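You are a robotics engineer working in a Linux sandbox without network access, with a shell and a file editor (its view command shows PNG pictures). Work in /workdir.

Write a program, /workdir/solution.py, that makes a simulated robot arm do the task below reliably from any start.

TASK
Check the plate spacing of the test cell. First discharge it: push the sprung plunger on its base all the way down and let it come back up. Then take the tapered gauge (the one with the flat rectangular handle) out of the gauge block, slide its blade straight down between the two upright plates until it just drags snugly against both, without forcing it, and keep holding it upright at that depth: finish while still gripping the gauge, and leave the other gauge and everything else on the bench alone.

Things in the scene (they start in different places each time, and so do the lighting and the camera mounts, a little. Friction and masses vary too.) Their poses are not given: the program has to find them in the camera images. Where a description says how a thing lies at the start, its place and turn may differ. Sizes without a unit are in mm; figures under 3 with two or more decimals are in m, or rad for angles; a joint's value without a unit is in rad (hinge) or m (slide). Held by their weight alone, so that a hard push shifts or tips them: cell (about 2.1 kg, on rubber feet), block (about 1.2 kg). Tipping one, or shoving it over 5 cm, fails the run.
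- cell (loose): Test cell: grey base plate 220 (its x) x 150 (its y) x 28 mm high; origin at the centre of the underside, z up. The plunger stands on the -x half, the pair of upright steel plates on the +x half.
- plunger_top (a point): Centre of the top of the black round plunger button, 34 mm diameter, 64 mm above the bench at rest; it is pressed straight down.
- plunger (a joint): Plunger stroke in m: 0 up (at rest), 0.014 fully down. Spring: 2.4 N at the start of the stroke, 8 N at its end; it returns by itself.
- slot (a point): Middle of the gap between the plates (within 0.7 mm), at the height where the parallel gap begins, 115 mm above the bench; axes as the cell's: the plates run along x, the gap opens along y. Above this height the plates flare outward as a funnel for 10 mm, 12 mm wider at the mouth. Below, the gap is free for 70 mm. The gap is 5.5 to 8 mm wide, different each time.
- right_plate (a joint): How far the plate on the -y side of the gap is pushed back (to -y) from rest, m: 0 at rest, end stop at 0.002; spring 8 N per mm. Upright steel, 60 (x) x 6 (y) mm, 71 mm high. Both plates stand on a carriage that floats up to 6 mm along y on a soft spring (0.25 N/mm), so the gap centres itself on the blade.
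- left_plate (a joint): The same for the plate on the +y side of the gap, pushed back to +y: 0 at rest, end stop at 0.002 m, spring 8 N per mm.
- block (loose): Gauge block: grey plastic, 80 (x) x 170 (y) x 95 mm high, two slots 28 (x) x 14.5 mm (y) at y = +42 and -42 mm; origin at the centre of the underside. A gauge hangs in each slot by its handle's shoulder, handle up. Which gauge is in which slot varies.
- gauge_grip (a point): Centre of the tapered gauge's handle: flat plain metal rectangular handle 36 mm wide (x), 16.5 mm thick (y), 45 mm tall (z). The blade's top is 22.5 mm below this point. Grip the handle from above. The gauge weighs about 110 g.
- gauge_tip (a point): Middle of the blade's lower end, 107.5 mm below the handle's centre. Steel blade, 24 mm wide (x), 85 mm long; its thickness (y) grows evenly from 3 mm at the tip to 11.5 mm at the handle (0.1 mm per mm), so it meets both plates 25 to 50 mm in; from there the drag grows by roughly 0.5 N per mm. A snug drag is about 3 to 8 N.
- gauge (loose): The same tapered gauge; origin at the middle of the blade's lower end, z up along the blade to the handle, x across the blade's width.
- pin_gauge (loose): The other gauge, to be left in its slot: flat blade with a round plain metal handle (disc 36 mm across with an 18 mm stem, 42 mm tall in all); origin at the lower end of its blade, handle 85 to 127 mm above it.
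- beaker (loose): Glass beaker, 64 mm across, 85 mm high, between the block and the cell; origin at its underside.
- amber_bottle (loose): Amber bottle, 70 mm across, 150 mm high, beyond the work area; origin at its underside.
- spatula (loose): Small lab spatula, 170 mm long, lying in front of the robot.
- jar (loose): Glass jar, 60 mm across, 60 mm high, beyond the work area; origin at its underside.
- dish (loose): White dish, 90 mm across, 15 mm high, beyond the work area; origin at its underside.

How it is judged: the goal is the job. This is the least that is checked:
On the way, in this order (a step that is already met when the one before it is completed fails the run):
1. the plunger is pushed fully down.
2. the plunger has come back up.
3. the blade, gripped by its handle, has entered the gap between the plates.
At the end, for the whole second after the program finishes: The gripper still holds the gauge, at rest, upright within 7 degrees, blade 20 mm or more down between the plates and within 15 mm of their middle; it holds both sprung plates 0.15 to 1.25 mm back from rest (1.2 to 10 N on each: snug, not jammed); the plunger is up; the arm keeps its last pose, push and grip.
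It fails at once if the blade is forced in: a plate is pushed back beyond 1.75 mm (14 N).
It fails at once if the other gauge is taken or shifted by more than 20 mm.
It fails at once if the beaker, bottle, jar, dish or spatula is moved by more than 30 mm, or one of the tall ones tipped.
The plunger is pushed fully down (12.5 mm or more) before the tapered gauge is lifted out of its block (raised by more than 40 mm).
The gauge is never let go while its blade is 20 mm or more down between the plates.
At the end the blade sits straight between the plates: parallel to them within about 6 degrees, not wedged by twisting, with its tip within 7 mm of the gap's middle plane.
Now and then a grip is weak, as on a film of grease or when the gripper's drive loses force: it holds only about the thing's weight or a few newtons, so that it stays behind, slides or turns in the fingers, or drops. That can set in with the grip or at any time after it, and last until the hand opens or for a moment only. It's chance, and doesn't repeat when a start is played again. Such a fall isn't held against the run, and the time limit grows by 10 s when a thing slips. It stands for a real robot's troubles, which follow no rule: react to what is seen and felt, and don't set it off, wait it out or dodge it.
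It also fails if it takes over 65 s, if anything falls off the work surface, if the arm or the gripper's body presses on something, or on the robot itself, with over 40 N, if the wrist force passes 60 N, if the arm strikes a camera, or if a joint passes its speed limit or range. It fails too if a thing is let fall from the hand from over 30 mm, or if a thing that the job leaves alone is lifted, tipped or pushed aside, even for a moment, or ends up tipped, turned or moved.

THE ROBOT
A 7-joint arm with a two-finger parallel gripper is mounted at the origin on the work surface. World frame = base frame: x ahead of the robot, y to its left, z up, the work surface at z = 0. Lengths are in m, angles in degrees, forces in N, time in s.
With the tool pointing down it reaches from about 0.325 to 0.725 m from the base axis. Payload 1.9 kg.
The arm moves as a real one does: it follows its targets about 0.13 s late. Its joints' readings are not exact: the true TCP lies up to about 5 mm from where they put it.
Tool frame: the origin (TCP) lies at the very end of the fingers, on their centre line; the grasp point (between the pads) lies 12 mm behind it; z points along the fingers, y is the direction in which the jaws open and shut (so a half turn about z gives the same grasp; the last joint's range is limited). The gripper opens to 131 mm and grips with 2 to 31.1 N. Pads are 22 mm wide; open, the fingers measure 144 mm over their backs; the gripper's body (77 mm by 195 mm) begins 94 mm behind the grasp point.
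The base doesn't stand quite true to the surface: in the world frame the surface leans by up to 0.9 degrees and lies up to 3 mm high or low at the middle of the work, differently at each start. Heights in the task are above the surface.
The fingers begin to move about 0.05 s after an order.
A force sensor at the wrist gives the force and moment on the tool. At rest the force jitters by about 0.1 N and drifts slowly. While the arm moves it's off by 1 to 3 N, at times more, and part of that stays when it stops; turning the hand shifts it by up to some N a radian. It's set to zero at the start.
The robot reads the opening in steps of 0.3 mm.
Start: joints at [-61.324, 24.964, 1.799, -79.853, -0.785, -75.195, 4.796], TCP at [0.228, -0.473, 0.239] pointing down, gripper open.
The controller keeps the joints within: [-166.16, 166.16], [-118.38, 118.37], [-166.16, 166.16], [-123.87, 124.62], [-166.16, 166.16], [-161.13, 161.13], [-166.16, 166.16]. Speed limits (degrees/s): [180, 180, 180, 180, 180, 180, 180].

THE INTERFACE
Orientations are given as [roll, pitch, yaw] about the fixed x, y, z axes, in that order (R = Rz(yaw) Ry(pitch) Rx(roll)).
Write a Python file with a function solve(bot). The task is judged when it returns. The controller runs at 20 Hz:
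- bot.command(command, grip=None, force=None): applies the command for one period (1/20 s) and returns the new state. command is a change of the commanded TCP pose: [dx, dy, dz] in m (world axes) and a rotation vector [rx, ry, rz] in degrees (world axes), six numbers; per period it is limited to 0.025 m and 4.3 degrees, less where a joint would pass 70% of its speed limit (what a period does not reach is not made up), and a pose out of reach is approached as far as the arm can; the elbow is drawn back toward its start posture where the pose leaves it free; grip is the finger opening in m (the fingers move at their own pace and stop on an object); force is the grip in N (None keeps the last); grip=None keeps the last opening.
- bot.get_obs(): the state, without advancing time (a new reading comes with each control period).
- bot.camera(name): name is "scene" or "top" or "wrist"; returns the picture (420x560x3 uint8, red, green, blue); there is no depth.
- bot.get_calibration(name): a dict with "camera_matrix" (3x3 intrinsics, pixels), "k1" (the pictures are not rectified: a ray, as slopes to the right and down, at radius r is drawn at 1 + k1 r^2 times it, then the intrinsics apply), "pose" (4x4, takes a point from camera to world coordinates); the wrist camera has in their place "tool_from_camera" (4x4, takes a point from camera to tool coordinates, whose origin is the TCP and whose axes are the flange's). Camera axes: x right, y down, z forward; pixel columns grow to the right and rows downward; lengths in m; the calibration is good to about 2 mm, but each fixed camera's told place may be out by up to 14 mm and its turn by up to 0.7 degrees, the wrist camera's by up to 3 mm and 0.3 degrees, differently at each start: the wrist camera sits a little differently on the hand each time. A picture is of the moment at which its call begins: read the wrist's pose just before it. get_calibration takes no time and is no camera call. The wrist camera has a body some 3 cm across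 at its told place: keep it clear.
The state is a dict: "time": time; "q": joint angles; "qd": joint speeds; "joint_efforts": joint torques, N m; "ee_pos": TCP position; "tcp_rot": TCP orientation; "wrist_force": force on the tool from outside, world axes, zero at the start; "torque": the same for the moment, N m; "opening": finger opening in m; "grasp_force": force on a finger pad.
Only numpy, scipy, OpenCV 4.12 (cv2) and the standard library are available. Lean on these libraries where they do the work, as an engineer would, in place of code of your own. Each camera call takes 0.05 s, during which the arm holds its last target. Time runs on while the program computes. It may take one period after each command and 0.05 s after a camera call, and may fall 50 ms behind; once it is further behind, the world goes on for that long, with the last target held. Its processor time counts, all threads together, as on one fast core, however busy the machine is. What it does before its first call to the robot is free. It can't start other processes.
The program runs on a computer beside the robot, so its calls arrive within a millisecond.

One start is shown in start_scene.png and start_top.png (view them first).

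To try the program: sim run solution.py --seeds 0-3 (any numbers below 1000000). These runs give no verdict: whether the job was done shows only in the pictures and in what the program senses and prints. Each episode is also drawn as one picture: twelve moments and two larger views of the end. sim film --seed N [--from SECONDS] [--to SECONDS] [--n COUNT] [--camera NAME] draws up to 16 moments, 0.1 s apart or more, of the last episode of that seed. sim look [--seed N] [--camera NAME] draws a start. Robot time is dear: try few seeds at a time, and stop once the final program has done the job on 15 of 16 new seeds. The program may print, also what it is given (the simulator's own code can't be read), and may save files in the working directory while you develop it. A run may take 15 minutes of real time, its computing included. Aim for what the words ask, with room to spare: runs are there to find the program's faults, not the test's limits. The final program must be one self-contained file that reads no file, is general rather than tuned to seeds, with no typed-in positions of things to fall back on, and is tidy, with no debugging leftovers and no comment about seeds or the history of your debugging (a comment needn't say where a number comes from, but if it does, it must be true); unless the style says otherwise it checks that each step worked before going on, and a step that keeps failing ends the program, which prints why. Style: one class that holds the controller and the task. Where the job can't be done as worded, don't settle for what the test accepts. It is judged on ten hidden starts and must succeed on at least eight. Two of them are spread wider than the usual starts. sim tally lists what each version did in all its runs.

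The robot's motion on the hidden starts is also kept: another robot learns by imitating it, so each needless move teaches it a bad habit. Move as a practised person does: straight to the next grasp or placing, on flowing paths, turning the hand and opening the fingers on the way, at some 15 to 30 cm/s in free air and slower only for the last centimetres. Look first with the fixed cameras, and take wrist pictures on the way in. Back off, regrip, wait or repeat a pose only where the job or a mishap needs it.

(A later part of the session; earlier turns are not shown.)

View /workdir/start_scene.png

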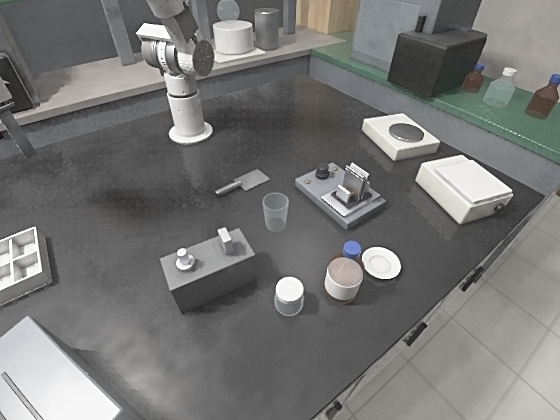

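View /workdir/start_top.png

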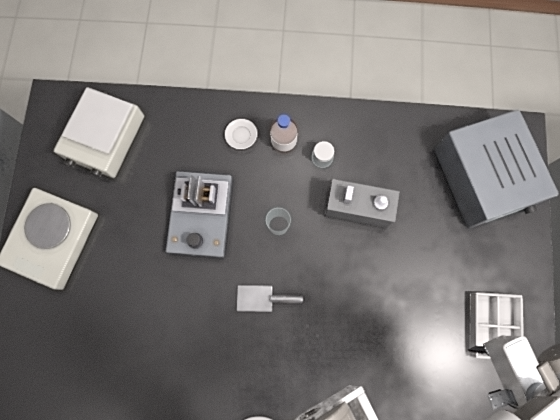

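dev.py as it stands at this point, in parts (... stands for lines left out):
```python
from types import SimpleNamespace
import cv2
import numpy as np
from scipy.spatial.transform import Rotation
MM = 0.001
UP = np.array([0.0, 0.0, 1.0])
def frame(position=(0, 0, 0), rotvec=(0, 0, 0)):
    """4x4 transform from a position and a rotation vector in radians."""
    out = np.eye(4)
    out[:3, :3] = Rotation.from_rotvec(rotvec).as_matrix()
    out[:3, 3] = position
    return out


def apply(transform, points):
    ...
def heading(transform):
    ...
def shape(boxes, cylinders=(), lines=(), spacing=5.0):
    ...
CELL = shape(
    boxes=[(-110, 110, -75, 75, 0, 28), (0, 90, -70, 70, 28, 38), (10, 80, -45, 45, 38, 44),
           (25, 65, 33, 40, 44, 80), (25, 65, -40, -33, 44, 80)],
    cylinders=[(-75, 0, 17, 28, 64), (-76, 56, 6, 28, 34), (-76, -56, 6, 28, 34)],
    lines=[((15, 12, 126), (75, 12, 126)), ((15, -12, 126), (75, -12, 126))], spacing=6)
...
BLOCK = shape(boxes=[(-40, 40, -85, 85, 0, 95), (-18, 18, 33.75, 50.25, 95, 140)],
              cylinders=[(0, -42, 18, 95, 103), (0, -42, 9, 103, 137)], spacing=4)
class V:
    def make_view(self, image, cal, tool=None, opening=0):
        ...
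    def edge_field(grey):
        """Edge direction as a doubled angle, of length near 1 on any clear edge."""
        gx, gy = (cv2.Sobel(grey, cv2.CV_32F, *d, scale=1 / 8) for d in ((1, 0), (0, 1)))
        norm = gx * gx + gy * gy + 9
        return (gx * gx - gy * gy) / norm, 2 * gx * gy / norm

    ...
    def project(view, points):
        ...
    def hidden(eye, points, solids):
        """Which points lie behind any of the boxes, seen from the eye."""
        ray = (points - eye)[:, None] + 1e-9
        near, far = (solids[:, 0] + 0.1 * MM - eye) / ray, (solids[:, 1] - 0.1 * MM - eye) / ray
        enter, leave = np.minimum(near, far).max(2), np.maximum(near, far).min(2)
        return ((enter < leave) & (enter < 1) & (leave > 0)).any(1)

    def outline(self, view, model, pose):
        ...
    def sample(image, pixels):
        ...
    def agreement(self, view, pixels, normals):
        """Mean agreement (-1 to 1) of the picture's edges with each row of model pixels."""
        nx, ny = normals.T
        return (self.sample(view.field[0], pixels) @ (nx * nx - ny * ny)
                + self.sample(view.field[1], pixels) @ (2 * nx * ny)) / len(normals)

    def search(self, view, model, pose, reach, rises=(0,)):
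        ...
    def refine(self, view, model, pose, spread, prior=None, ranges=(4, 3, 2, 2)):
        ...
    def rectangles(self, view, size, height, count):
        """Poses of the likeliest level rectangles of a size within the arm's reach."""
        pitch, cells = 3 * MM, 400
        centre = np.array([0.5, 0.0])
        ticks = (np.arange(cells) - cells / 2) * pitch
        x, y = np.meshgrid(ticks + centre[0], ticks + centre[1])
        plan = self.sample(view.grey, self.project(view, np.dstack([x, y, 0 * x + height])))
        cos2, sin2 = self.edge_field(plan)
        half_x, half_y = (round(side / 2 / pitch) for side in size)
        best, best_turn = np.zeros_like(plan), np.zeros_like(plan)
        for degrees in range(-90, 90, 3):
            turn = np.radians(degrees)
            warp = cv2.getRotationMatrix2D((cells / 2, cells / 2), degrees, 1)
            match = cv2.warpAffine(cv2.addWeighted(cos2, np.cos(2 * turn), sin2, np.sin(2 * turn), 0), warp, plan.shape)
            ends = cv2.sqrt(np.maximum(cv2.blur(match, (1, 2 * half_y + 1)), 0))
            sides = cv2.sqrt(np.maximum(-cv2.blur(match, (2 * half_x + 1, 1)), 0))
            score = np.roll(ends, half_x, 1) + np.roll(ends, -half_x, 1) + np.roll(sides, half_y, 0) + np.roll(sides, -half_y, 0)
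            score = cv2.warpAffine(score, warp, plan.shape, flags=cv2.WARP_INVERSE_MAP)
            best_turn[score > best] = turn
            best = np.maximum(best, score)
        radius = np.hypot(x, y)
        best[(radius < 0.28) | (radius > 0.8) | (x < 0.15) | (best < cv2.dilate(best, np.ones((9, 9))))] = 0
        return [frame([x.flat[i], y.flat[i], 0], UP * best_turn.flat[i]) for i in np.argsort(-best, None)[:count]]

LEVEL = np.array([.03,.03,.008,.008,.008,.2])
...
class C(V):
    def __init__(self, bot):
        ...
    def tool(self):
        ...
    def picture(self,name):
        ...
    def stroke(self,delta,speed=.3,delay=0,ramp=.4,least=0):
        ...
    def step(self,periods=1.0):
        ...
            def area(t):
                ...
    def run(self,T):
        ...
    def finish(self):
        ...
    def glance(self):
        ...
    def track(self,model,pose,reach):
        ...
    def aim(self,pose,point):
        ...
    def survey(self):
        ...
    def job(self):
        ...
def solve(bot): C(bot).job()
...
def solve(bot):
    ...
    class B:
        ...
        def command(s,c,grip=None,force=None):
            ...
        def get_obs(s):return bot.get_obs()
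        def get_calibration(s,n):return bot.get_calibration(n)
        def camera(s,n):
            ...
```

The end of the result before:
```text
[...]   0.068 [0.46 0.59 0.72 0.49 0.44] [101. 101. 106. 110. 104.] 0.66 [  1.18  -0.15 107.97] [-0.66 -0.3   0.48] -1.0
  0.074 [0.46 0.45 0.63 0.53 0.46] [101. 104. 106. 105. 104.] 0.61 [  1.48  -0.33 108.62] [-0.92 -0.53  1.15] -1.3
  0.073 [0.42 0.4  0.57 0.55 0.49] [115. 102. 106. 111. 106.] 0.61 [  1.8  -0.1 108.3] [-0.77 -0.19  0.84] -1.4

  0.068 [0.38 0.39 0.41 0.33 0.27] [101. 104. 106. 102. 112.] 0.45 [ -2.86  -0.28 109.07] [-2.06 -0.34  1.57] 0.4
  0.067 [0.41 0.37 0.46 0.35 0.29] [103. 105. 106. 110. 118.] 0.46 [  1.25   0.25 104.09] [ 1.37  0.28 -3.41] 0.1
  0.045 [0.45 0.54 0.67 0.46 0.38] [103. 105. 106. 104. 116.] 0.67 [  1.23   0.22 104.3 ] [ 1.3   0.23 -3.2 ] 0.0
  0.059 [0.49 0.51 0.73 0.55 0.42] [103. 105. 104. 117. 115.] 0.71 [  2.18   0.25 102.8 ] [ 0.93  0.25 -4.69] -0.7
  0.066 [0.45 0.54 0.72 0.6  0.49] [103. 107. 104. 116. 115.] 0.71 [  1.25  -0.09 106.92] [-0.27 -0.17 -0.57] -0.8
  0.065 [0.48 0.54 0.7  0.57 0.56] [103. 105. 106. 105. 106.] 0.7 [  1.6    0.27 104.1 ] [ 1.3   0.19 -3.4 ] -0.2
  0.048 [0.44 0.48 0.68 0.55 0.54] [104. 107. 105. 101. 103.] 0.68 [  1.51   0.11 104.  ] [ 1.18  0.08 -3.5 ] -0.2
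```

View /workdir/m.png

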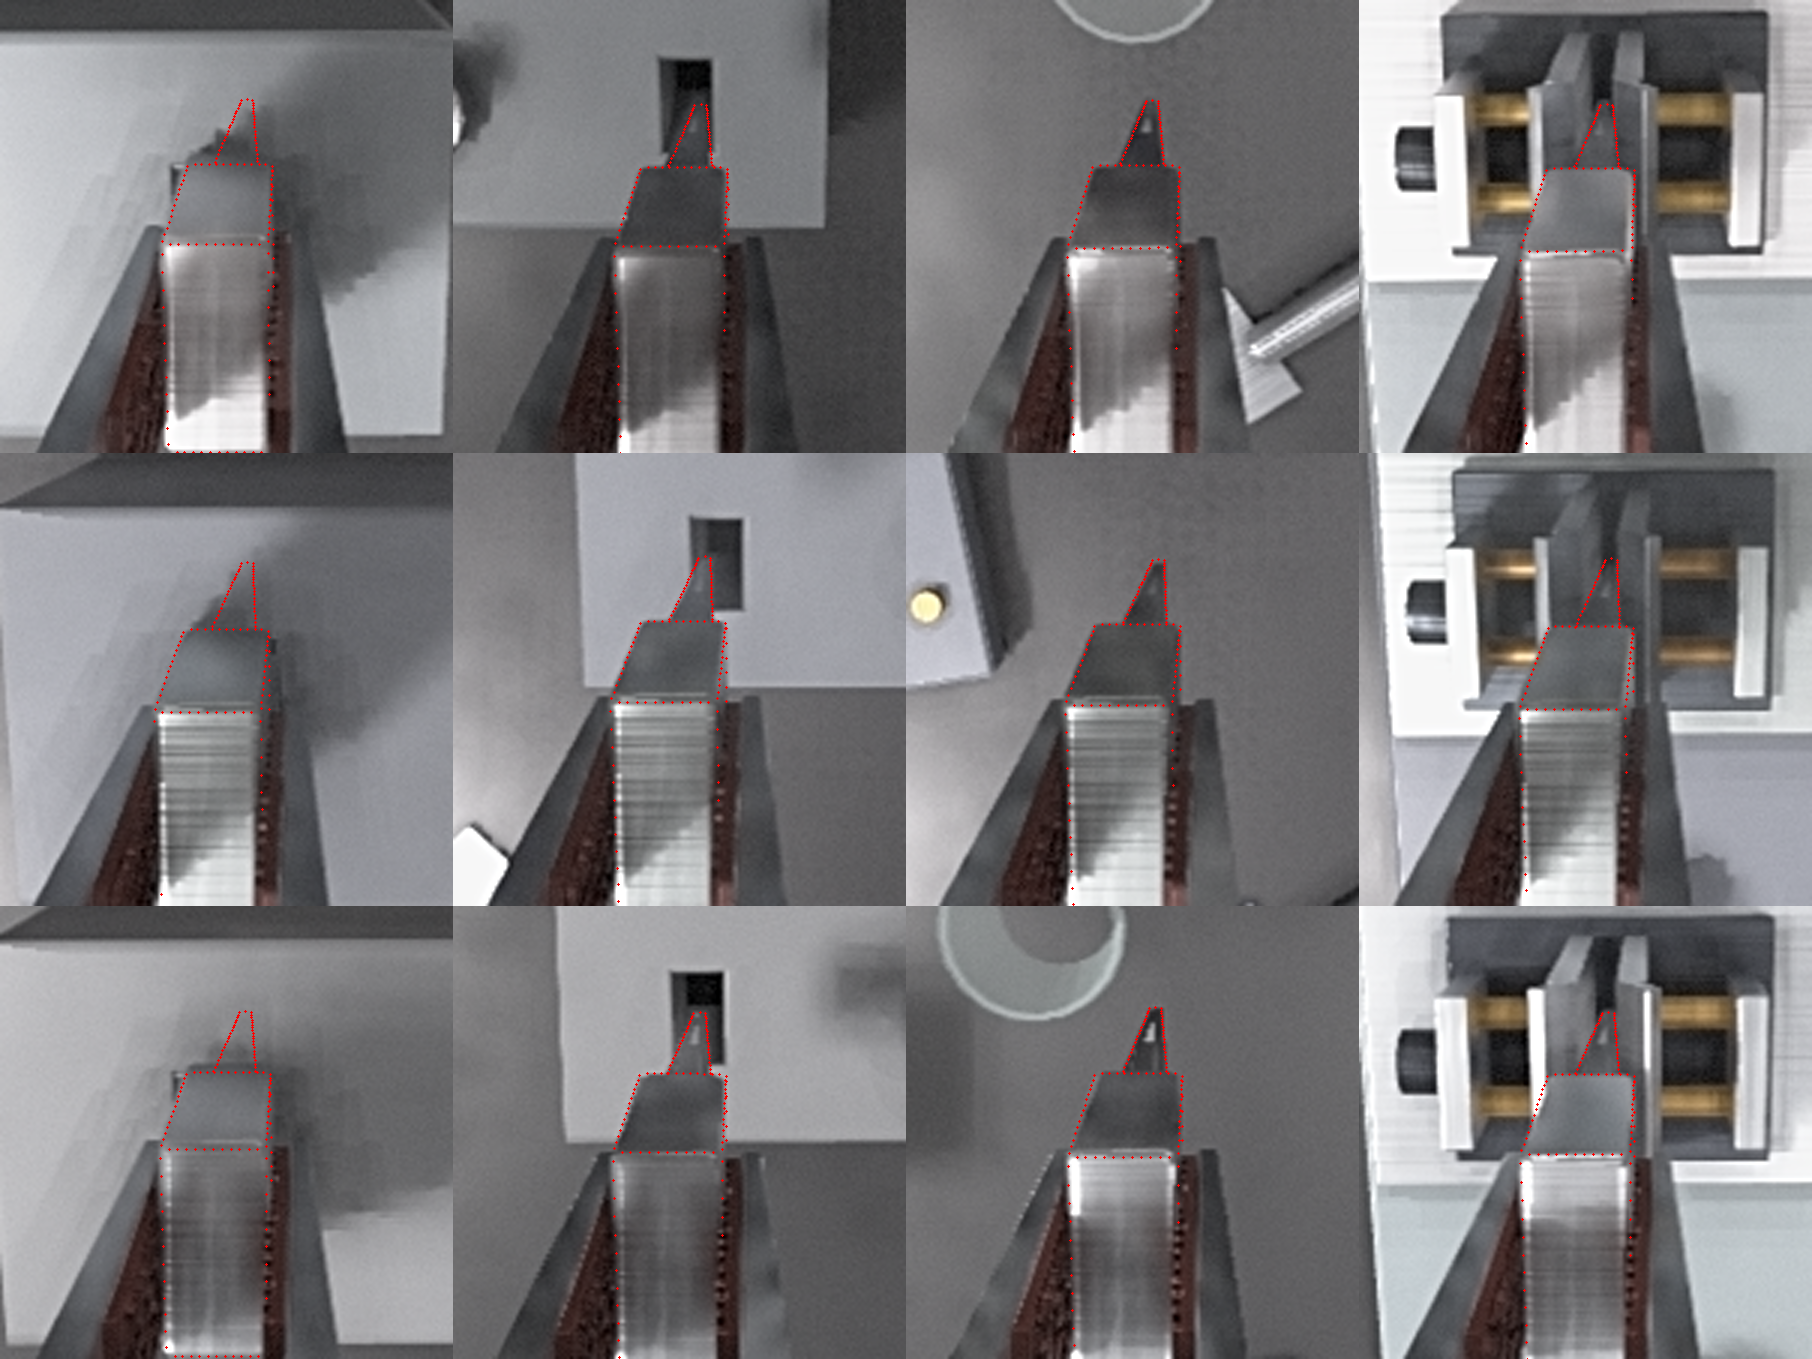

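```bash
cd /workdir; mkdir -p old; mv data/r_* old/; cat > solution.py <<'E'
"""Discharge the test cell, then hold the tapered gauge snugly between its plates.

Things are found by fitting edge models to the pictures: first in the fixed cameras, then in wrist
pictures taken on the way in. Motion is a sum of overlapping smooth strokes; contact is made by feel.
"""
from types import SimpleNamespace

import cv2
import numpy as np
from scipy.spatial.transform import Rotation

MM = 0.001
PERIOD = 0.05
UP = np.array([0.0, 0.0, 1.0])
LEVEL = np.array([1, 1, 0, 1, 1, 1])  # the parts of a move that keep its height


def frame(position=(0, 0, 0), rotvec=(0, 0, 0)):
    """4x4 transform from a position and a rotation vector in radians."""
    out = np.eye(4)
    out[:3, :3] = Rotation.from_rotvec(rotvec).as_matrix()
    out[:3, 3] = position
    return out


def apply(transform, points):
    return np.asarray(points) @ transform[:3, :3].T + transform[:3, 3]


def heading(transform):
    return np.arctan2(transform[1, 0], transform[0, 0])


def pivot(point, rotvec):
    """A turn about a point."""
    return frame(point, rotvec) @ frame(-np.asarray(point))


def grid(*axes):
    """All combinations of x, y and z values, one to a row."""
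    return np.stack(np.meshgrid(*axes), -1).reshape(-1, 3)


def shape(boxes=(), cylinders=(), lines=(), screens=(), spacing=5.0):
    """Edge points, their tangents and the sight-blocking boxes of a thing, all given in mm.

    A box or screen is (x0, x1, y0, y1, z0, z1); a screen has no edges of its own.
    A cylinder is (x, y, radius, z0, z1), a line a pair of points.
    """
    lines = [np.array(line, float) for line in lines]
    solids = [np.reshape(box, (3, 2)).T for box in (*boxes, *screens)]
    for low, high in solids[:len(boxes)]:
        for axis, *corner in np.ndindex(3, 2, 2):
            start = np.where(np.insert(corner, axis, 0), high, low)
            lines.append(np.array([start, np.where(np.arange(3) == axis, high, start)]))
    points, tangents = [], []
    for start, end in lines:
        length = np.linalg.norm(end - start)
        count = max(1, round(length / spacing))
        points.append(start + np.outer((np.arange(count) + 0.5) / count, end - start))
        tangents.append(np.tile((end - start) / length, (count, 1)))
    for x, y, radius, z0, z1 in cylinders:
        turn = np.linspace(0, 2 * np.pi, max(10, round(2 * np.pi * radius / spacing)), endpoint=False)
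        points.append(np.c_[x + radius * np.cos(turn), y + radius * np.sin(turn), 0 * turn + z1])
        tangents.append(np.c_[-np.sin(turn), np.cos(turn), 0 * turn])
        inner = 0.72 * radius
        solids.append([[x - inner, y - inner, z0], [x + inner, y + inner, z1]])
    return SimpleNamespace(points=np.vstack(points) * MM, tangents=np.vstack(tangents),
                           solids=np.reshape(solids, (-1, 2, 3)) * MM)


# Cell: base, sub-plate, carriage, two posts; plunger, two studs; the funnel's lips; the plates.
CELL = shape(boxes=[(-110, 110, -75, 75, 0, 28), (0, 90, -70, 70, 28, 38), (10, 80, -45, 45, 38, 44),
                    (25, 65, 33, 40, 44, 80), (25, 65, -40, -33, 44, 80)],
             cylinders=[(-75, 0, 17, 28, 64), (-76, 56, 6, 28, 34), (-76, -56, 6, 28, 34)],
             lines=[((15, y, 126), (75, y, 126)) for y in (-12, 12)],
             screens=[(15, 75, -11, 11, 44, 124)], spacing=6)
# Block: its frame is taken so that the tapered gauge hangs at +y.
BLOCK = shape(boxes=[(-40, 40, -85, 85, 0, 95), (-18, 18, 33.75, 50.25, 95, 140)],
              cylinders=[(0, -42, 18, 95, 103), (0, -42, 9, 103, 137)], spacing=4)
# Gauge: the handle's rounded edges show a little inside its size. The short edges across it are
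# what moves in the picture when it slides in the fingers, so they count several times.
GAUGE = shape(boxes=[(-17.2, 17.2, -8, 8, 85.3, 129.5)],
              lines=[((x, 1.5 * side, 0), (x, 5.75 * side, 85)) for x in (-12, 12) for side in (-1, 1)]
              + [((x, -1.5, 0), (x, 1.5, 0)) for x in (-12, 12)] * 2
              + [((x, -7, z), (x, 7, z)) for x in (-17.2, 17.2) for z in (85.3, 129.5)] * 2,
              screens=[(-12, 12, -1.5, 1.5, 0, 85)], spacing=3)

PLUNGER_TOP = np.array([-75, 0, 64]) * MM  # in the cell's frame
SLOT = np.array([45, 0, 115]) * MM  # in the cell's frame
HANGING = frame(np.array([0, 42, 10]) * MM)  # the gauge in the block's frame
HANDLE = np.array([0, 0, 107.5]) * MM  # in the gauge's frame
HALF_TURN = frame(rotvec=UP * np.pi)
POINT_DOWN = frame(rotvec=(np.pi, 0, 0))
TOP_GRASP = frame(UP * 93 * MM) @ POINT_DOWN  # the tool in the gauge's frame

ON_BENCH = (0.03, 0.03, 0.008, 0.008, 0.008, 0.2)  # how far a fit may stray on each axis, m and rad
IN_JAWS = (0.0007, 0.001, 0.005, 0.003, 0.03, 0.005)
GOOD_FIT = 0.45

SPEED = 0.30
LAG = 0.12  # of the arm behind its target
CLEAR_HEIGHT = 0.162  # above everything in and near the work area
JAWS_OPEN = 0.045
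GRIP_FORCE, FULL_GRIP_FORCE = 18.0, 31.0
BOTTOMED_FORCE = 10.5  # more than the plunger's spring gives
LEAST_DRAG, STOP_DRAG, MOST_DRAG = 3.0, 4.6, 8.0
FREE_DEPTH = 18 * MM  # the blade can't yet touch both plates
TRIES = 4


class Failure(Exception):
    """The job can't go on."""


class Slip(Exception):
    """The gauge is not, or no longer, properly in the hand."""


class GaugeCheck:
    """The controller and the task. Tool poses are [x, y, z, roll, pitch, yaw] in m and degrees."""

    def __init__(self, bot):
        self.bot = bot
        self.obs = bot.get_obs()
        self.wrist = dict(bot.get_calibration("wrist"))
        self.goal = self.reading(near=np.array([0, 0, 0, 180, 0, 0]))  # where all strokes end
        self.sent = self.goal.copy()  # the arm's own target, as far as it is known
        self.trail = [(self.obs["time"] - PERIOD, self.goal), (self.obs["time"], self.goal)]
        self.strokes = []
        self.clock = 0.0
        self.touching = False
        self.opening, self.force = None, GRIP_FORCE
        self.cell = self.block = None
        self.gauge = None  # its pose in the world when it was last out of the hand
        self.held = None  # its pose in the tool's frame while it is in the hand
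        self.width = 0.0  # of the handle between the jaws

    # ---------------------------------------------------------------- motion

    def reading(self, near):
        pose = np.r_[self.obs["ee_pos"], self.obs["tcp_rot"]]
        pose[3:] = near[3:] + (pose[3:] - near[3:] + 180) % 360 - 180
        return pose

    @staticmethod
    def turn_of(pose):
        return Rotation.from_euler("xyz", pose[3:], degrees=True)

    def tool(self):
        pose = self.reading(self.goal)
        return frame(pose[:3], self.turn_of(pose).as_rotvec())

    @staticmethod
    def as_pose(tool):
        angles = Rotation.from_matrix(tool[:3, :3]).as_euler("xyz", degrees=True)
        return np.r_[tool[:3, 3], angles[0] % 360, angles[1:]]

    @staticmethod
    def upright(thing, point, grasp):
        """The thing's point and heading as a level frame, turned so that the grasp faces outward."""
        place = frame(apply(thing, point), UP * heading(thing))
        outward = (place @ grasp)[:2, 0] @ place[:2, 3] > 0
        return place if outward else place @ HALF_TURN

    def stroke(self, change, speed=SPEED, delay=0.0, ramp=0.4):
        """Add a smooth move to those under way and return the time until it ends."""
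        change = np.r_[change, np.zeros(6 - len(change))]
        cruise = max(np.linalg.norm(change[:3]) / speed, np.linalg.norm(change[3:]) / 50, ramp)
        self.strokes.append((self.clock + delay, cruise, ramp, change))
        self.goal = self.goal + change
        return delay + cruise + ramp

    def halt(self, ramp=0.25):
        """Drop all strokes and brake."""
        (before, earlier), (now, latest) = self.trail[-2:]
        change = (latest - earlier) / (now - before) * ramp
        self.strokes = [(self.clock - ramp, ramp, ramp, change)]
        self.goal = latest + change / 2

    def step(self, periods=1.0):
        """Advance the strokes and command one period."""
        self.clock += PERIOD * periods
        self.strokes = [s for s in self.strokes if self.clock < sum(s[:3])]
        wanted = self.goal.copy()
        for start, cruise, ramp, change in self.strokes:
            times = self.clock - start - np.array([0, cruise])
            phase = np.clip(times / ramp, 0, 1)
            rising, falling = ramp * (phase ** 3 - phase ** 4 / 2) + np.maximum(times - ramp, 0)
            wanted -= change * (1 - (rising - falling) / cruise)
        turn = (self.turn_of(wanted) * self.turn_of(self.sent).inv()).as_rotvec(degrees=True)
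        self.obs = self.bot.command(np.r_[wanted[:3] - self.sent[:3], turn], grip=self.opening, force=self.force)
        self.trail = self.trail[-7:] + [(self.obs["time"], wanted)]
        self.sent = wanted if self.touching else wanted + 0.1 * self.standing_error()
        if self.held is not None:
            self.feel_grip()

    def standing_error(self):
        """How far the arm is from its target, beyond what its lag explains."""
        times, poses = (np.array(column) for column in zip(*self.trail))
        due = np.array([np.interp(times[-1] - LAG, times, axis) for axis in poses.T])
        error = self.reading(due) - due
        doubt = 0.1 * np.ptp(poses, axis=0)
        return error - np.clip(error, -doubt, doubt)

    def run_for(self, seconds):
        end = self.clock + seconds
        while self.clock < end - 1e-6:
            self.step()

    def run_out(self, remaining=0.0):
        """Run until only so much time is left of the strokes."""
        self.run_for(max([sum(s[:3]) for s in self.strokes], default=0) - remaining - self.clock)

    def sink(self, speed):
        self.goal = self.goal - np.r_[UP, 0, 0, 0] * speed * PERIOD
        self.step()

    def lift_force(self):
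        return self.obs["wrist_force"][2]

    # ---------------------------------------------------------------- vision

    def make_view(self, grey, calibration, pose, tool=None):
        grey = cv2.GaussianBlur(grey.astype(np.float32), (0, 0), 0.8)
        return SimpleNamespace(grey=grey, field=self.edge_field(grey), pose=np.array(pose), tool=tool,
                               opening=self.obs["opening"], k1=calibration["k1"],
                               matrix=np.array(calibration["camera_matrix"]))

    def fixed_view(self, name):
        calibration = self.bot.get_calibration(name)
        grey = cv2.cvtColor(self.bot.camera(name), cv2.COLOR_RGB2GRAY)
        return self.make_view(grey, calibration, calibration["pose"])

    def glance(self):
        """A wrist picture on the move; the steps around it make up for the period it takes."""
        self.step(1.5)
        self.clock += PERIOD / 2
        self.obs = self.bot.get_obs()
        grey, tool = cv2.cvtColor(self.bot.camera("wrist"), cv2.COLOR_RGB2GRAY), self.tool()
        return self.make_view(grey, self.wrist, tool @ self.wrist["tool_from_camera"], tool)

    @staticmethod
    def edge_field(grey):
        """Edge direction as a doubled angle, of length near 1 on any clear edge."""
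        gx, gy = (cv2.Sobel(grey, cv2.CV_32F, *order, scale=1 / 8) for order in ((1, 0), (0, 1)))
        norm = gx * gx + gy * gy + 9
        return (gx * gx - gy * gy) / norm, 2 * gx * gy / norm

    @staticmethod
    def to_pixels(view, x, y, z):
        """Pixels of points given in the camera's frame."""
        z = np.maximum(z, 0.01)
        x, y = x / z, y / z
        scale = 1 + float(view.k1) * np.minimum(x * x + y * y, 4)
        (fx, _, cx), (_, fy, cy) = view.matrix[:2].tolist()
        return np.stack([x * scale * fx + cx, y * scale * fy + cy], -1)

    def project(self, view, points):
        return self.to_pixels(view, *np.moveaxis((points - view.pose[:3, 3]) @ view.pose[:3, :3], -1, 0))

    @staticmethod
    def sample(image, pixels):
        return cv2.remap(image, pixels.astype(np.float32), None, cv2.INTER_LINEAR, borderMode=cv2.BORDER_REPLICATE)

    @staticmethod
    def hidden(eye, points, solids):
        """Which points lie behind any of the boxes, seen from the eye."""
        ray = (points - eye).T[:, None] + 1e-9
        near = (solids[:, 0] + 0.1 * MM - eye).T[..., None] / ray
        far = (solids[:, 1] - 0.1 * MM - eye).T[..., None] / ray
        enter, leave = np.minimum(near, far).max(0), np.maximum(near, far).min(0)
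        return ((enter < leave) & (enter < 1) & (leave > 0)).any(0)

    def outline(self, view, model, pose):
        """The model's edge points that are in sight (in its own frame) and their image normals."""
        eye = view.pose[:3, 3]
        world = apply(pose, model.points)
        pixels = self.project(view, world)
        along = self.project(view, apply(pose, model.points + model.tangents * MM)) - pixels
        size = np.linalg.norm(along, axis=1)
        seen = ~self.hidden(apply(np.linalg.inv(pose), eye), model.points, model.solids)
        seen &= (pixels > 4).all(1) & (pixels < np.array(view.grey.shape[::-1]) - 5).all(1)
        seen &= size > 0.08 * size.max()
        if view.tool is not None:
            half = view.opening / 2 / MM
            hand = MM * np.array([[(-12, half + 0.5, -110), (12, half + 8, 1)],
                                  [(-12, -half - 8, -110), (12, -half - 0.5, 1)],
                                  [(-40, -100, -130), (22, 100, -100)]])
            to_tool = np.linalg.inv(view.tool)
            seen &= ~self.hidden(apply(to_tool, eye), apply(to_tool, world), hand)
        return model.points[seen], along[seen, ::-1] * (1, -1) / size[seen, None]

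    def agreement(self, view, pixels, normals):
        """Mean agreement (-1 to 1) of the picture's edges with each row of model pixels."""
        nx, ny = normals.T.astype(np.float32)
        return (self.sample(view.field[0], pixels) @ (nx * nx - ny * ny)
                + self.sample(view.field[1], pixels) @ (2 * nx * ny)) / len(normals)

    def search(self, view, model, poses, shifts):
        """The best of the poses, each tried with all the shifts (world axes)."""
        best_score, best = -1.0, poses[0]
        moves = (shifts @ view.pose[:3, :3]).T.astype(np.float32)
        for pose in poses:
            points, normals = self.outline(view, model, pose)
            if len(points) < 10:
                continue
            every = 1 + len(points) // 150
            local = apply(np.linalg.inv(view.pose) @ pose, points[::every]).T.astype(np.float32)
            scores = self.agreement(view, self.to_pixels(view, *(local[:, None] + moves[..., None])), normals[::every])
            if scores.max() > best_score:
                best_score, best = scores.max(), frame(shifts[scores.argmax()]) @ pose
        return best

    def refine(self, view, model, pose, spread, spans=(4, 3, 2, 2)):
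        """Draw the model's edges onto the picture's, within spans of pixels; returns pose and score."""
        points, normals = self.outline(view, model, pose)
        if len(points) < 10:
            return pose, 0.0

        def pixels_at(offset):
            return self.project(view, apply(pose @ frame(offset[:3], offset[3:]), points))

        state = np.zeros(6)
        start = pixels_at(state)
        jacobian = np.stack([((pixels_at(nudge) - start) * normals).sum(1) / 1e-4 for nudge in np.eye(6) * 1e-4], 1)
        stiffness = np.diag(4 / np.square(spread))
        rows = np.arange(len(points))
        for span in spans:
            offsets = np.arange(-span - 1, span + 1.1, 0.5)
            profile = self.sample(view.grey, pixels_at(state)[:, None] + offsets[:, None] * normals[:, None])
            slope = np.abs(profile[:, 2:] - profile[:, :-2])
            left, mid, right = slope[:, :-2], slope[:, 1:-1], slope[:, 2:]
            merit = ((mid >= left) & (mid > right)) * np.sqrt(mid) * np.exp(-(offsets[2:-2] / span) ** 2)
            peak = merit.argmax(1)
            left, mid, right = left[rows, peak], mid[rows, peak], right[rows, peak]
            error = offsets[peak + 2] + 0.25 * (right - left) / np.maximum(2 * mid - left - right, 1e-3)
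            trust = (merit[rows, peak] > 0) * mid ** 2 / (mid ** 2 + 16)
            change = np.zeros(6)
            for _ in range(3):
                weighted = jacobian.T * trust / (1 + ((error - jacobian @ change) / (0.35 * span)) ** 2)
                change = np.linalg.solve(weighted @ jacobian + stiffness, weighted @ error - stiffness @ state)
            state = state + change
        return pose @ frame(state[:3], state[3:]), self.agreement(view, pixels_at(state)[None], normals)[0]

    def match(self, view, model, poses, reach, rises=(0,)):
        """Search the bench within reach of the poses, then refine; returns pose and score."""
        pitch = 2.2 * np.linalg.norm(poses[0][:3, 3] - view.pose[:3, 3]) / view.matrix[0, 0]
        ticks = np.arange(-int(reach / pitch), int(reach / pitch) + 1) * pitch
        return self.refine(view, model, self.search(view, model, poses, grid(ticks, ticks, rises)), ON_BENCH)

    def rectangles(self, view, size, height, count):
        """Poses of the likeliest level rectangles of a size within the arm's reach."""
        pitch, cells = 3 * MM, 400
        ticks = (np.arange(cells) - cells / 2) * pitch
        x, y = np.meshgrid(ticks + cells / 2 * pitch, ticks)
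        plan = self.sample(view.grey, self.project(view, np.dstack([x, y, np.full_like(x, height)])))
        cos2, sin2 = self.edge_field(plan)
        half_x, half_y = (round(side / 2 / pitch) for side in size)
        best, best_turn = np.zeros_like(plan), np.zeros_like(plan)
        for degrees in range(-90, 90, 3):
            turn = np.radians(degrees)
            warp = cv2.getRotationMatrix2D((cells / 2, cells / 2), degrees, 1)
            across = cv2.warpAffine(cv2.addWeighted(cos2, np.cos(2 * turn), sin2, np.sin(2 * turn), 0), warp, plan.shape)
            ends = np.sqrt(np.maximum(cv2.blur(across, (1, 2 * half_y + 1)), 0))
            sides = np.sqrt(np.maximum(-cv2.blur(across, (2 * half_x + 1, 1)), 0))
            score = sum(np.roll(ends, sign * half_x, 1) + np.roll(sides, sign * half_y, 0) for sign in (-1, 1))
            score = cv2.warpAffine(score, warp, plan.shape, flags=cv2.WARP_INVERSE_MAP)
            best_turn[score > best] = turn
            best = np.maximum(best, score)
        radius = np.hypot(x, y)
        best[(radius < 0.28) | (radius > 0.8) | (best < cv2.dilate(best, np.ones((9, 9))))] = 0
        return [frame((x.flat[i], y.flat[i], 0), UP * best_turn.flat[i]) for i in np.argsort(-best, None)[:count]]

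    def locate(self, name, views, model, size, height):
        """Find a thing by its top face in one fixed camera and confirm it in the other."""
        for first, second in (views, views[::-1]):
            found = []
            for guess in self.rectangles(first, size, height, 3):
                for turned in (guess, guess @ HALF_TURN):
                    pose, score = self.refine(first, model, turned, ON_BENCH)
                    other, other_score = self.match(second, model, [pose], 0.04)
                    middle = np.average([pose[:2, 3], other[:2, 3]], 0, np.square([score, other_score]) + 1e-6)
                    found.append(((score + other_score) / 2, frame((*middle, 0), UP * heading(pose))))
            score, pose = max(found, key=lambda entry: entry[0])
            if score > GOOD_FIT:
                return pose
        raise Failure(f"the {name} is not found in the fixed cameras")

    def sight(self, name, model, poses, reach):
        """Pin a thing down in a wrist picture, with further and wider looks if that fails."""
        for _ in range(TRIES):
            rises = np.array([-9, -3, 3, 9] if reach > 0.01 else [0]) * MM
            pose, score = self.match(self.glance(), model, poses, reach, rises)
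            #D print('%.2f'%self.obs['time'],name,'%.2f'%score,(pose[:3,3]*1e3).round(1),round(np.degrees(heading(pose)),1))
            if score > GOOD_FIT:
                return pose
            reach += 0.012
        raise Failure(f"the {name} is not found in the wrist camera")

    def calibrate_wrist(self):
        """Correct the wrist camera's told place by where it sees the red finger pads."""
        image, half = self.bot.camera("wrist"), self.obs["opening"] / 2 / MM
        redness = 4 * cv2.subtract(image[..., 0], image[..., 1]).clip(0, 60)
        view = self.make_view(redness, self.wrist, self.wrist["tool_from_camera"])
        edges = np.array([[(-9, half, -1), (9, half, -1)], [(-10, half, -2), (-11, half, -60)],
                          [(10, half + 2.5, -2), (11, half + 2.5, -45)]])
        pads = shape(lines=[*edges, *(edges * (1, -1, 1))], spacing=2)
        ticks = np.arange(-7, 8) * MM
        pose = self.search(view, pads, [np.eye(4)], grid(ticks, ticks, 0))
        pose, score = self.refine(view, pads, pose, (0.01, 0.01, 0.01, 1e-4, 1e-4, 1e-4))
        #D print('pads %.2f'%score,(pose[:3,3]*1e3).round(1))
        if score > GOOD_FIT:
            self.wrist["tool_from_camera"] = frame((*-pose[:2, 3], 0)) @ self.wrist["tool_from_camera"]

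    # ---------------------------------------------------------------- the grip

    def feel_grip(self):
        if self.obs["opening"] < self.width - 4 * MM:
            self.gauge, self.held = self.tool() @ self.held, None
            raise Slip("the gauge left the fingers")
        if self.obs["grasp_force"] < 0.5 * GRIP_FORCE:
            self.force = FULL_GRIP_FORCE

    def watch_grip(self, view):
        """Follow the gauge in the jaws; returns how far it has slid out since the last change."""
        pose = view.tool @ self.held
        turns = [pose @ pivot(HANDLE, (0, np.radians(degrees), 0)) for degrees in (0, -3, 3, -6, 6, -10, 10)]
        shifts = grid((-1, 0, 1), 0, np.arange(-32, 15)) * MM @ pose[:3, :3].T
        seen, score = self.refine(view, GAUGE, self.search(view, GAUGE, turns, shifts), IN_JAWS, (2, 2))
        _, unmoved_score = self.refine(view, GAUGE, pose, IN_JAWS, (2, 2))
        change = np.linalg.inv(pose) @ seen
        slide, turn = HANDLE[2] - apply(change, HANDLE)[2], np.degrees(np.arcsin(change[0, 2]))
        #D print('%.2f'%self.obs['time'],'  grip %.2f/%.2f slide %.1f turn %.1f F %.1f'%(score,unmoved_score,slide*1e3,turn,self.obs['grasp_force']))
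        if score < max(0.4, unmoved_score + 0.08) or (abs(slide) < 3 * MM and abs(turn) < 2.5):
            return 0.0
        print(f"the gauge slid {slide / MM:.0f} mm and turned {turn:.0f} degrees in the fingers")
        self.held = self.held @ change
        self.force = FULL_GRIP_FORCE
        return slide

    def close_on(self, width):
        """Close the jaws on the handle of the gauge at its known pose."""
        self.opening, self.force, self.touching = 0.0, GRIP_FORCE, True
        for _ in range(20):
            before = self.obs["opening"]
            self.step()
            if before < width + 3 * MM and before - self.obs["opening"] < 0.5 * MM:
                break
        self.touching = False
        if abs(self.obs["opening"] - width) > 2.5 * MM:
            raise Slip(f"the jaws closed to {self.obs['opening'] / MM:.0f} mm, not on the handle")
        self.width = width

    # ---------------------------------------------------------------- the task

    def over_plunger(self):
        return self.as_pose(self.upright(self.cell, PLUNGER_TOP + UP * 10 * MM, POINT_DOWN) @ POINT_DOWN)

    def reach_plunger(self):
        self.opening = 0.0
        above = self.over_plunger()
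        time = self.stroke((above - self.goal) * LEVEL)
        self.stroke(UP * (above[2] + 0.015 - self.goal[2]), 0.25, delay=time - 0.55)
        self.run_for(time - 0.4)
        self.cell = self.sight("cell", CELL, [self.cell], 0.025)
        self.stroke(self.over_plunger() - self.goal, ramp=0.35)
        self.run_for(0.25)
        self.cell = self.sight("cell", CELL, [self.cell], 0.005)
        self.stroke(self.over_plunger() - self.goal, ramp=0.2)
        self.run_out(0.1)

    def press_plunger(self):
        """Push down to the end stop and ease off again; returns what went wrong, if anything."""
        top = apply(self.cell, PLUNGER_TOP)[2]
        free, last_free = [self.lift_force()], top
        push = 0.0
        while push < BOTTOMED_FORCE and self.goal[2] > top - 0.028:
            self.sink(np.clip(0.004 * (9.0 - push), 0.006, 0.035))
            height = self.obs["ee_pos"][2]
            if height > top + 5 * MM:
                free.append(self.lift_force())
            push = self.lift_force() - np.median(free[-4:])
            self.touching = height < top + 5 * MM
            if push < 1.5:
                last_free = height
        self.run_for(0.1)
        bottom, last_touch = self.obs["ee_pos"][2], -np.inf
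        self.stroke(UP * (bottom + 0.024 - self.goal[2]), 0.06, ramp=0.2)
        while self.strokes and self.obs["ee_pos"][2] < bottom + 9 * MM:
            self.step()
            if self.lift_force() - np.median(free[-4:]) > 1.2:
                last_touch = self.obs["ee_pos"][2]
        self.touching = False
        #D print('%.2f'%self.obs['time'],'press stroke %.1f back %.1f top err %.1f'%((last_free-bottom)*1e3,(last_touch-bottom)*1e3,(bottom+.014-top)*1e3))
        if push < BOTTOMED_FORCE or last_free - bottom < 12.5 * MM:
            return "the plunger did not go all the way down"
        return None if last_touch - bottom > 7 * MM else "the plunger did not come back up"

    def discharge(self):
        self.reach_plunger()
        for _ in range(TRIES):
            trouble = self.press_plunger()
            if trouble is None:
                return
            print(trouble)
            self.stroke(UP * 0.04, 0.15)
            self.run_out()
            self.cell = self.sight("cell", CELL, [self.cell], 0.012)
            self.stroke(self.over_plunger() - self.goal, 0.15)
            self.run_out()
        raise Failure(trouble)

    def hanging_gauge(self):
        return self.upright(self.block, HANGING[:3, 3], TOP_GRASP)

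    def reach_block(self):
        """Go over to the tapered gauge, making sure on the way which of the two it is."""
        self.stroke(UP * (CLEAR_HEIGHT + 0.03 - self.goal[2]), 0.25)
        self.run_for(0.3)
        self.opening = JAWS_OPEN
        self.stroke((self.as_pose(self.hanging_gauge() @ TOP_GRASP) - self.goal) * LEVEL)
        self.run_out(0.45)
        self.block = self.sight("block", BLOCK, [self.block, self.block @ HALF_TURN], 0.022)
        time = self.stroke((self.as_pose(self.hanging_gauge() @ TOP_GRASP) - self.goal) * LEVEL, ramp=0.25)
        self.run_for(time - 0.4)

    def take_from_block(self):
        """Grip the gauge and draw it out; if the grip is weak it is hung back."""
        self.stroke(self.as_pose(self.hanging_gauge() @ TOP_GRASP) - self.goal, 0.15)
        self.run_for(0.25)
        self.block = self.sight("block", BLOCK, [self.block], 0.005)
        self.gauge = self.hanging_gauge()
        self.stroke(self.as_pose(self.gauge @ TOP_GRASP) - self.goal, ramp=0.2)
        self.run_out()
        self.close_on(16.5 * MM)
        self.held = np.linalg.inv(TOP_GRASP)
        self.stroke(UP * (CLEAR_HEIGHT - HANGING[2, 3]), 0.18)
        for wait in (0.25, 0.15):
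            self.run_for(wait)
            self.watch_grip(self.glance())
            if self.force == FULL_GRIP_FORCE:
                self.hang_back()
                raise Slip("the grip is weak")

    def hang_back(self):
        self.halt()
        self.run_out(0.1)
        self.watch_grip(self.glance())
        tip = (self.tool() @ self.held)[2, 3] + self.goal[2] - self.obs["ee_pos"][2]
        self.stroke(UP * min(self.gauge[2, 3] + 4 * MM - tip, 0), 0.1, ramp=0.3)
        self.run_out()
        self.held = None

    def at_slot(self, depth):
        """The tool pose that holds the gauge upright with its tip so far down the gap."""
        grasp = np.linalg.inv(self.held)
        return self.as_pose(self.upright(self.cell, SLOT - UP * depth, grasp) @ grasp)

    def depth(self):
        return apply(self.cell, SLOT)[2] - (self.tool() @ self.held)[2, 3]

    def carry(self):
        time = self.stroke((self.at_slot(0) - self.goal) * LEVEL, delay=0.1)
        self.run_for(time - 0.4)

    def line_up(self):
        """Bring the tip just above the funnel, by sight of both the cell and the gauge."""
        view = self.glance()
        slide = self.watch_grip(view)
        if slide:
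            self.stroke(UP * slide, ramp=0.2)
        self.cell = self.sight("cell", CELL, [self.cell], 0.009)
        time = self.stroke(self.at_slot(-0.022) - self.goal, 0.15, ramp=0.3)
        self.run_for(time - 0.35)
        self.cell = self.sight("cell", CELL, [self.cell], 0.004)
        self.stroke(self.at_slot(-0.022) - self.goal, ramp=0.15)
        self.run_out(0.15)

    def enter(self):
        """Pass the funnel; returns the wrist force of the free blade, or None if it is blocked."""
        forces = [self.lift_force()]
        while self.depth() < FREE_DEPTH - 4 * MM:
            self.sink(0.04)
            forces.append(self.lift_force())
            if len(forces) > 4 and min(forces[-2:]) - np.median(forces) > 3.5:
                return None
        return np.percentile(forces[-10:], 40)

    def seat(self, free):
        """Slide down until the blade drags snugly."""
        self.touching = True
        floor = apply(self.cell, SLOT)[2] + 16 * MM  # keeps the fingers off the funnel
        drags, onset, slid_up, next_look = [0.0] * 3, self.depth(), 0.0, self.clock
        while self.goal[2] > floor and self.depth() < 66 * MM and slid_up < 8 * MM:
            drag = np.mean(drags[-3:])
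            if drag < 1.2:
                onset = self.depth()
            if drag > STOP_DRAG or (self.depth() - onset > 13 * MM and drag > LEAST_DRAG):
                break
            self.sink(np.interp(drag, (0.7, 3.5), (0.022, 0.010)))
            drags.append(self.lift_force() - free)
            if self.clock > next_look:
                slid_up -= min(self.watch_grip(self.glance()), 0)
                next_look = self.clock + 0.5
            #D if len(drags)%4==0: print('      d %.1f drag %.1f'%(self.depth()*1e3,drag))
        drags = []
        for _ in range(8):
            self.step()
            drags.append(self.lift_force() - free)
        return np.mean(drags[-4:])

    def insert(self):
        for _ in range(TRIES):
            self.line_up()
            free = self.enter()
            if free is not None:
                return self.seat(free)
            print("the blade is blocked at the funnel")
            self.stroke(self.at_slot(-0.03) - self.goal, 0.1, ramp=0.2)
            self.run_out()
        raise Failure("the blade does not enter the gap")

    def run(self):
        self.calibrate_wrist()
        views = [self.fixed_view("top"), self.fixed_view("scene")]
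        self.cell = self.locate("cell", views, CELL, (0.22, 0.15), 0.028)
        self.block = self.locate("block", views, BLOCK, (0.08, 0.17), 0.095)
        self.discharge()
        self.reach_block()
        for _ in range(TRIES):
            try:
                self.take_from_block()
                self.carry()
                drag = self.insert()
                print(f"done: drag {drag:.1f} N at {self.depth() / MM:.0f} mm depth")
                return
            except Slip as slip:
                print(f"{slip} at {self.obs['time']:.1f} s")
                self.halt()
                self.opening = JAWS_OPEN
                self.run_for(0.3)
                if np.linalg.norm((self.gauge - self.hanging_gauge())[:2, 3]) > 0.01:
                    raise Failure("the gauge fell")
        raise Failure("the gauge keeps slipping")


def solve(bot):
    try:
        GaugeCheck(bot).run()
    except Failure as failure:
        print(f"stopped: {failure}")
E
cat > mk.sh <<'E'
sed 's/#D //' solution.py | cat - $1 rec.py > dev.py
E
sh mk.sh; sim run dev.py --seeds 3,9,11 || sim run dev.py --seeds 9-11
```

```text
seed 3: ran (16.28 s, 0.38 s of it while the program computed)
  peaks (forces smoothed over 0.04 s; joint_speed as a share of its limit): {'wrist_N': 12.44, 'joint_speed': 0.27}
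  printed:
    pads 0.95 [-1.  -0.8 -2.9]
    2.78 cell 0.82 [604.1 122.   -1.1] 3.9
    3.13 cell 0.82 [ 6.041e+02  1.216e+02 -6.000e-01] 3.7
    5.38 press stroke 15.6 back 10.4 top err 1.2
    7.13 block 0.81 [ 605.4 -270.2    1.1] 177.5
    7.58 block 0.84 [ 6.048e+02 -2.693e+02 -3.000e-01] 177.6
    8.88   grip 0.40/0.25 slide -3.6 turn -0.3 F 18.0
    9.13   grip 0.29/0.10 slide -7.4 turn 10.2 F 18.0
    10.83   grip 0.53/0.28 slide -0.6 turn -0.3 F 18.0
    10.93 cell 0.82 [603.7 120.9  -0.9] 3.7
    11.28 cell 0.80 [603.4 121.   -1.9] 3.7
    12.58   grip 0.72/0.36 slide -1.1 turn -0.2 F 18.0
          d 18.6 drag 0.0
          d 22.1 drag -0.1
          d 26.8 drag -0.3
    13.18   grip 0.67/0.32 slide -2.0 turn -0.1 F 18.0
          d 31.8 drag -0.0
          d 35.6 drag 0.1
    13.78   grip 0.69/0.33 slide 0.5 turn -0.5 F 18.0
          d 40.6 drag -0.1
          d 43.7 drag 1.7
          d 47.0 drag 2.9
    14.38   grip 0.65/0.30 slide 0.3 turn -0.4 F 18.0
          d 50.0 drag 4.0
    done: drag 5.4 N at 52 mm depth
    /workdir/data/r_17992196461.pkl
seed 9: ran (20.5 s, 0.35 s of it while the program computed)
  peaks (forces smoothed over 0.04 s; joint_speed as a share of its limit): {'wrist_N': 28.63, 'joint_speed': 0.34}
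  printed:
    pads 0.91 [-1.   0.6 -2.4]
    3.15 cell 0.81 [503.  286.8  -1.5] 12.5
    3.50 cell 0.80 [502.4 285.2  -2.8] 12.8
    5.65 press stroke 15.2 back 10.7 top err 3.8
    7.55 block 0.75 [ 696.8 -186.2    3.1] 18.5
    8.00 block 0.70 [ 695.7 -185.6    2.3] 18.8
    9.30   grip 0.52/0.42 slide -2.0 turn 9.9 F 17.9
    the gauge slid -2 mm and turned 10 degrees in the fingers
    9.55   grip 0.54/0.46 slide -8.0 turn 10.1 F 30.9
    the gauge slid -8 mm and turned 10 degrees in the fingers
    the grip is weak at 10.6 s
    11.15 block 0.59 [ 695.6 -186.     0.9] 18.9
    12.25   grip 0.51/0.27 slide 1.5 turn 9.6 F 10.5
    the gauge slid 1 mm and turned 10 degrees in the fingers
    12.50   grip 0.62/0.43 slide 6.8 turn 9.7 F 31.0
    the gauge slid 7 mm and turned 10 degrees in the fingers
    the grip is weak at 13.3 s
    13.90 block 0.63 [ 695.3 -185.5    2. ] 19.0
    15.00   grip 0.53/0.25 slide 0.5 turn 9.8 F 18.0
    the gauge slid 0 mm and turned 10 degrees in the fingers
    15.25   grip 0.54/0.49 slide -11.1 turn 10.1 F 31.0
    the grip is weak at 16.1 s
    16.70 block 0.62 [ 695.4 -185.     2.6] 18.9
    17.80   grip 0.52/0.25 slide 0.0 turn 9.8 F 18.0
    the gauge slid 0 mm and turned 10 degrees in the fingers
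    18.05   grip 0.55/0.49 slide 4.7 turn 10.0 F 31.0
    the grip is weak at 18.9 s
    stopped: the gauge keeps slipping
    /workdir/data/r_17992196686.pkl
seed 11: ran (20.01 s, 0.36 s of it while the program computed)
  peaks (forces smoothed over 0.04 s; joint_speed as a share of its limit): {'wrist_N': 43.7, 'joint_speed': 0.41}
  printed:
    pads 0.85 [-3.9  0.7 -1.3]
    1.46 cell 0.72 [ 415.1 -310.7   -4.5] -21.7
    1.81 cell 0.83 [ 416.  -311.3   -6.2] -21.5
    3.81 press stroke 15.1 back 10.6 top err 5.3
    6.41 block 0.69 [616.5 310.2  -2.5] -24.6
    6.86 block 0.78 [616.7 309.6  -3.6] -24.6
    8.21   grip 0.43/0.18 slide -5.8 turn 5.6 F 18.0
    the gauge slid -6 mm and turned 6 degrees in the fingers
    8.46   grip 0.52/0.31 slide 0.4 turn 5.7 F 31.0
    the gauge slid 0 mm and turned 6 degrees in the fingers
    the grip is weak at 9.4 s
    9.96 block 0.72 [616.1 310.1  -2.7] -24.7
    11.06   grip 0.44/0.18 slide -3.9 turn 10.0 F 18.0
    the gauge slid -4 mm and turned 10 degrees in the fingers
    11.31   grip 0.59/0.41 slide -10.7 turn 10.0 F 31.0
    the gauge slid -11 mm and turned 10 degrees in the fingers
    the grip is weak at 12.4 s
    12.96 block 0.63 [616.1 310.1  -2.6] -24.6
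    14.06   grip 0.41/0.31 slide -8.7 turn 10.2 F 17.9
    the gauge slid -9 mm and turned 10 degrees in the fingers
    14.31   grip 0.51/0.43 slide -11.0 turn 2.7 F 30.9
    the gauge slid -11 mm and turned 3 degrees in the fingers
    the grip is weak at 15.4 s
    15.96 block 0.63 [612.7 305.2  -2.6] -25.9
    17.06   grip 0.47/0.36 slide -7.7 turn 10.1 F 18.0
    the gauge slid -8 mm and turned 10 degrees in the fingers
    17.31   grip 0.57/0.32 slide -10.5 turn 10.0 F 31.0
    the gauge slid -10 mm and turned 10 degrees in the fingers
    the grip is weak at 18.4 s
    stopped: the gauge keeps slipping
    /workdir/data/r_17992196689.pkl
seed 3 drawn, picture: /workdir/pics/film_37_3.png
seed 9 drawn, picture: /workdir/pics/film_37_9.png
seed 11 drawn, picture: /workdir/pics/film_37_11.png
3 run
```

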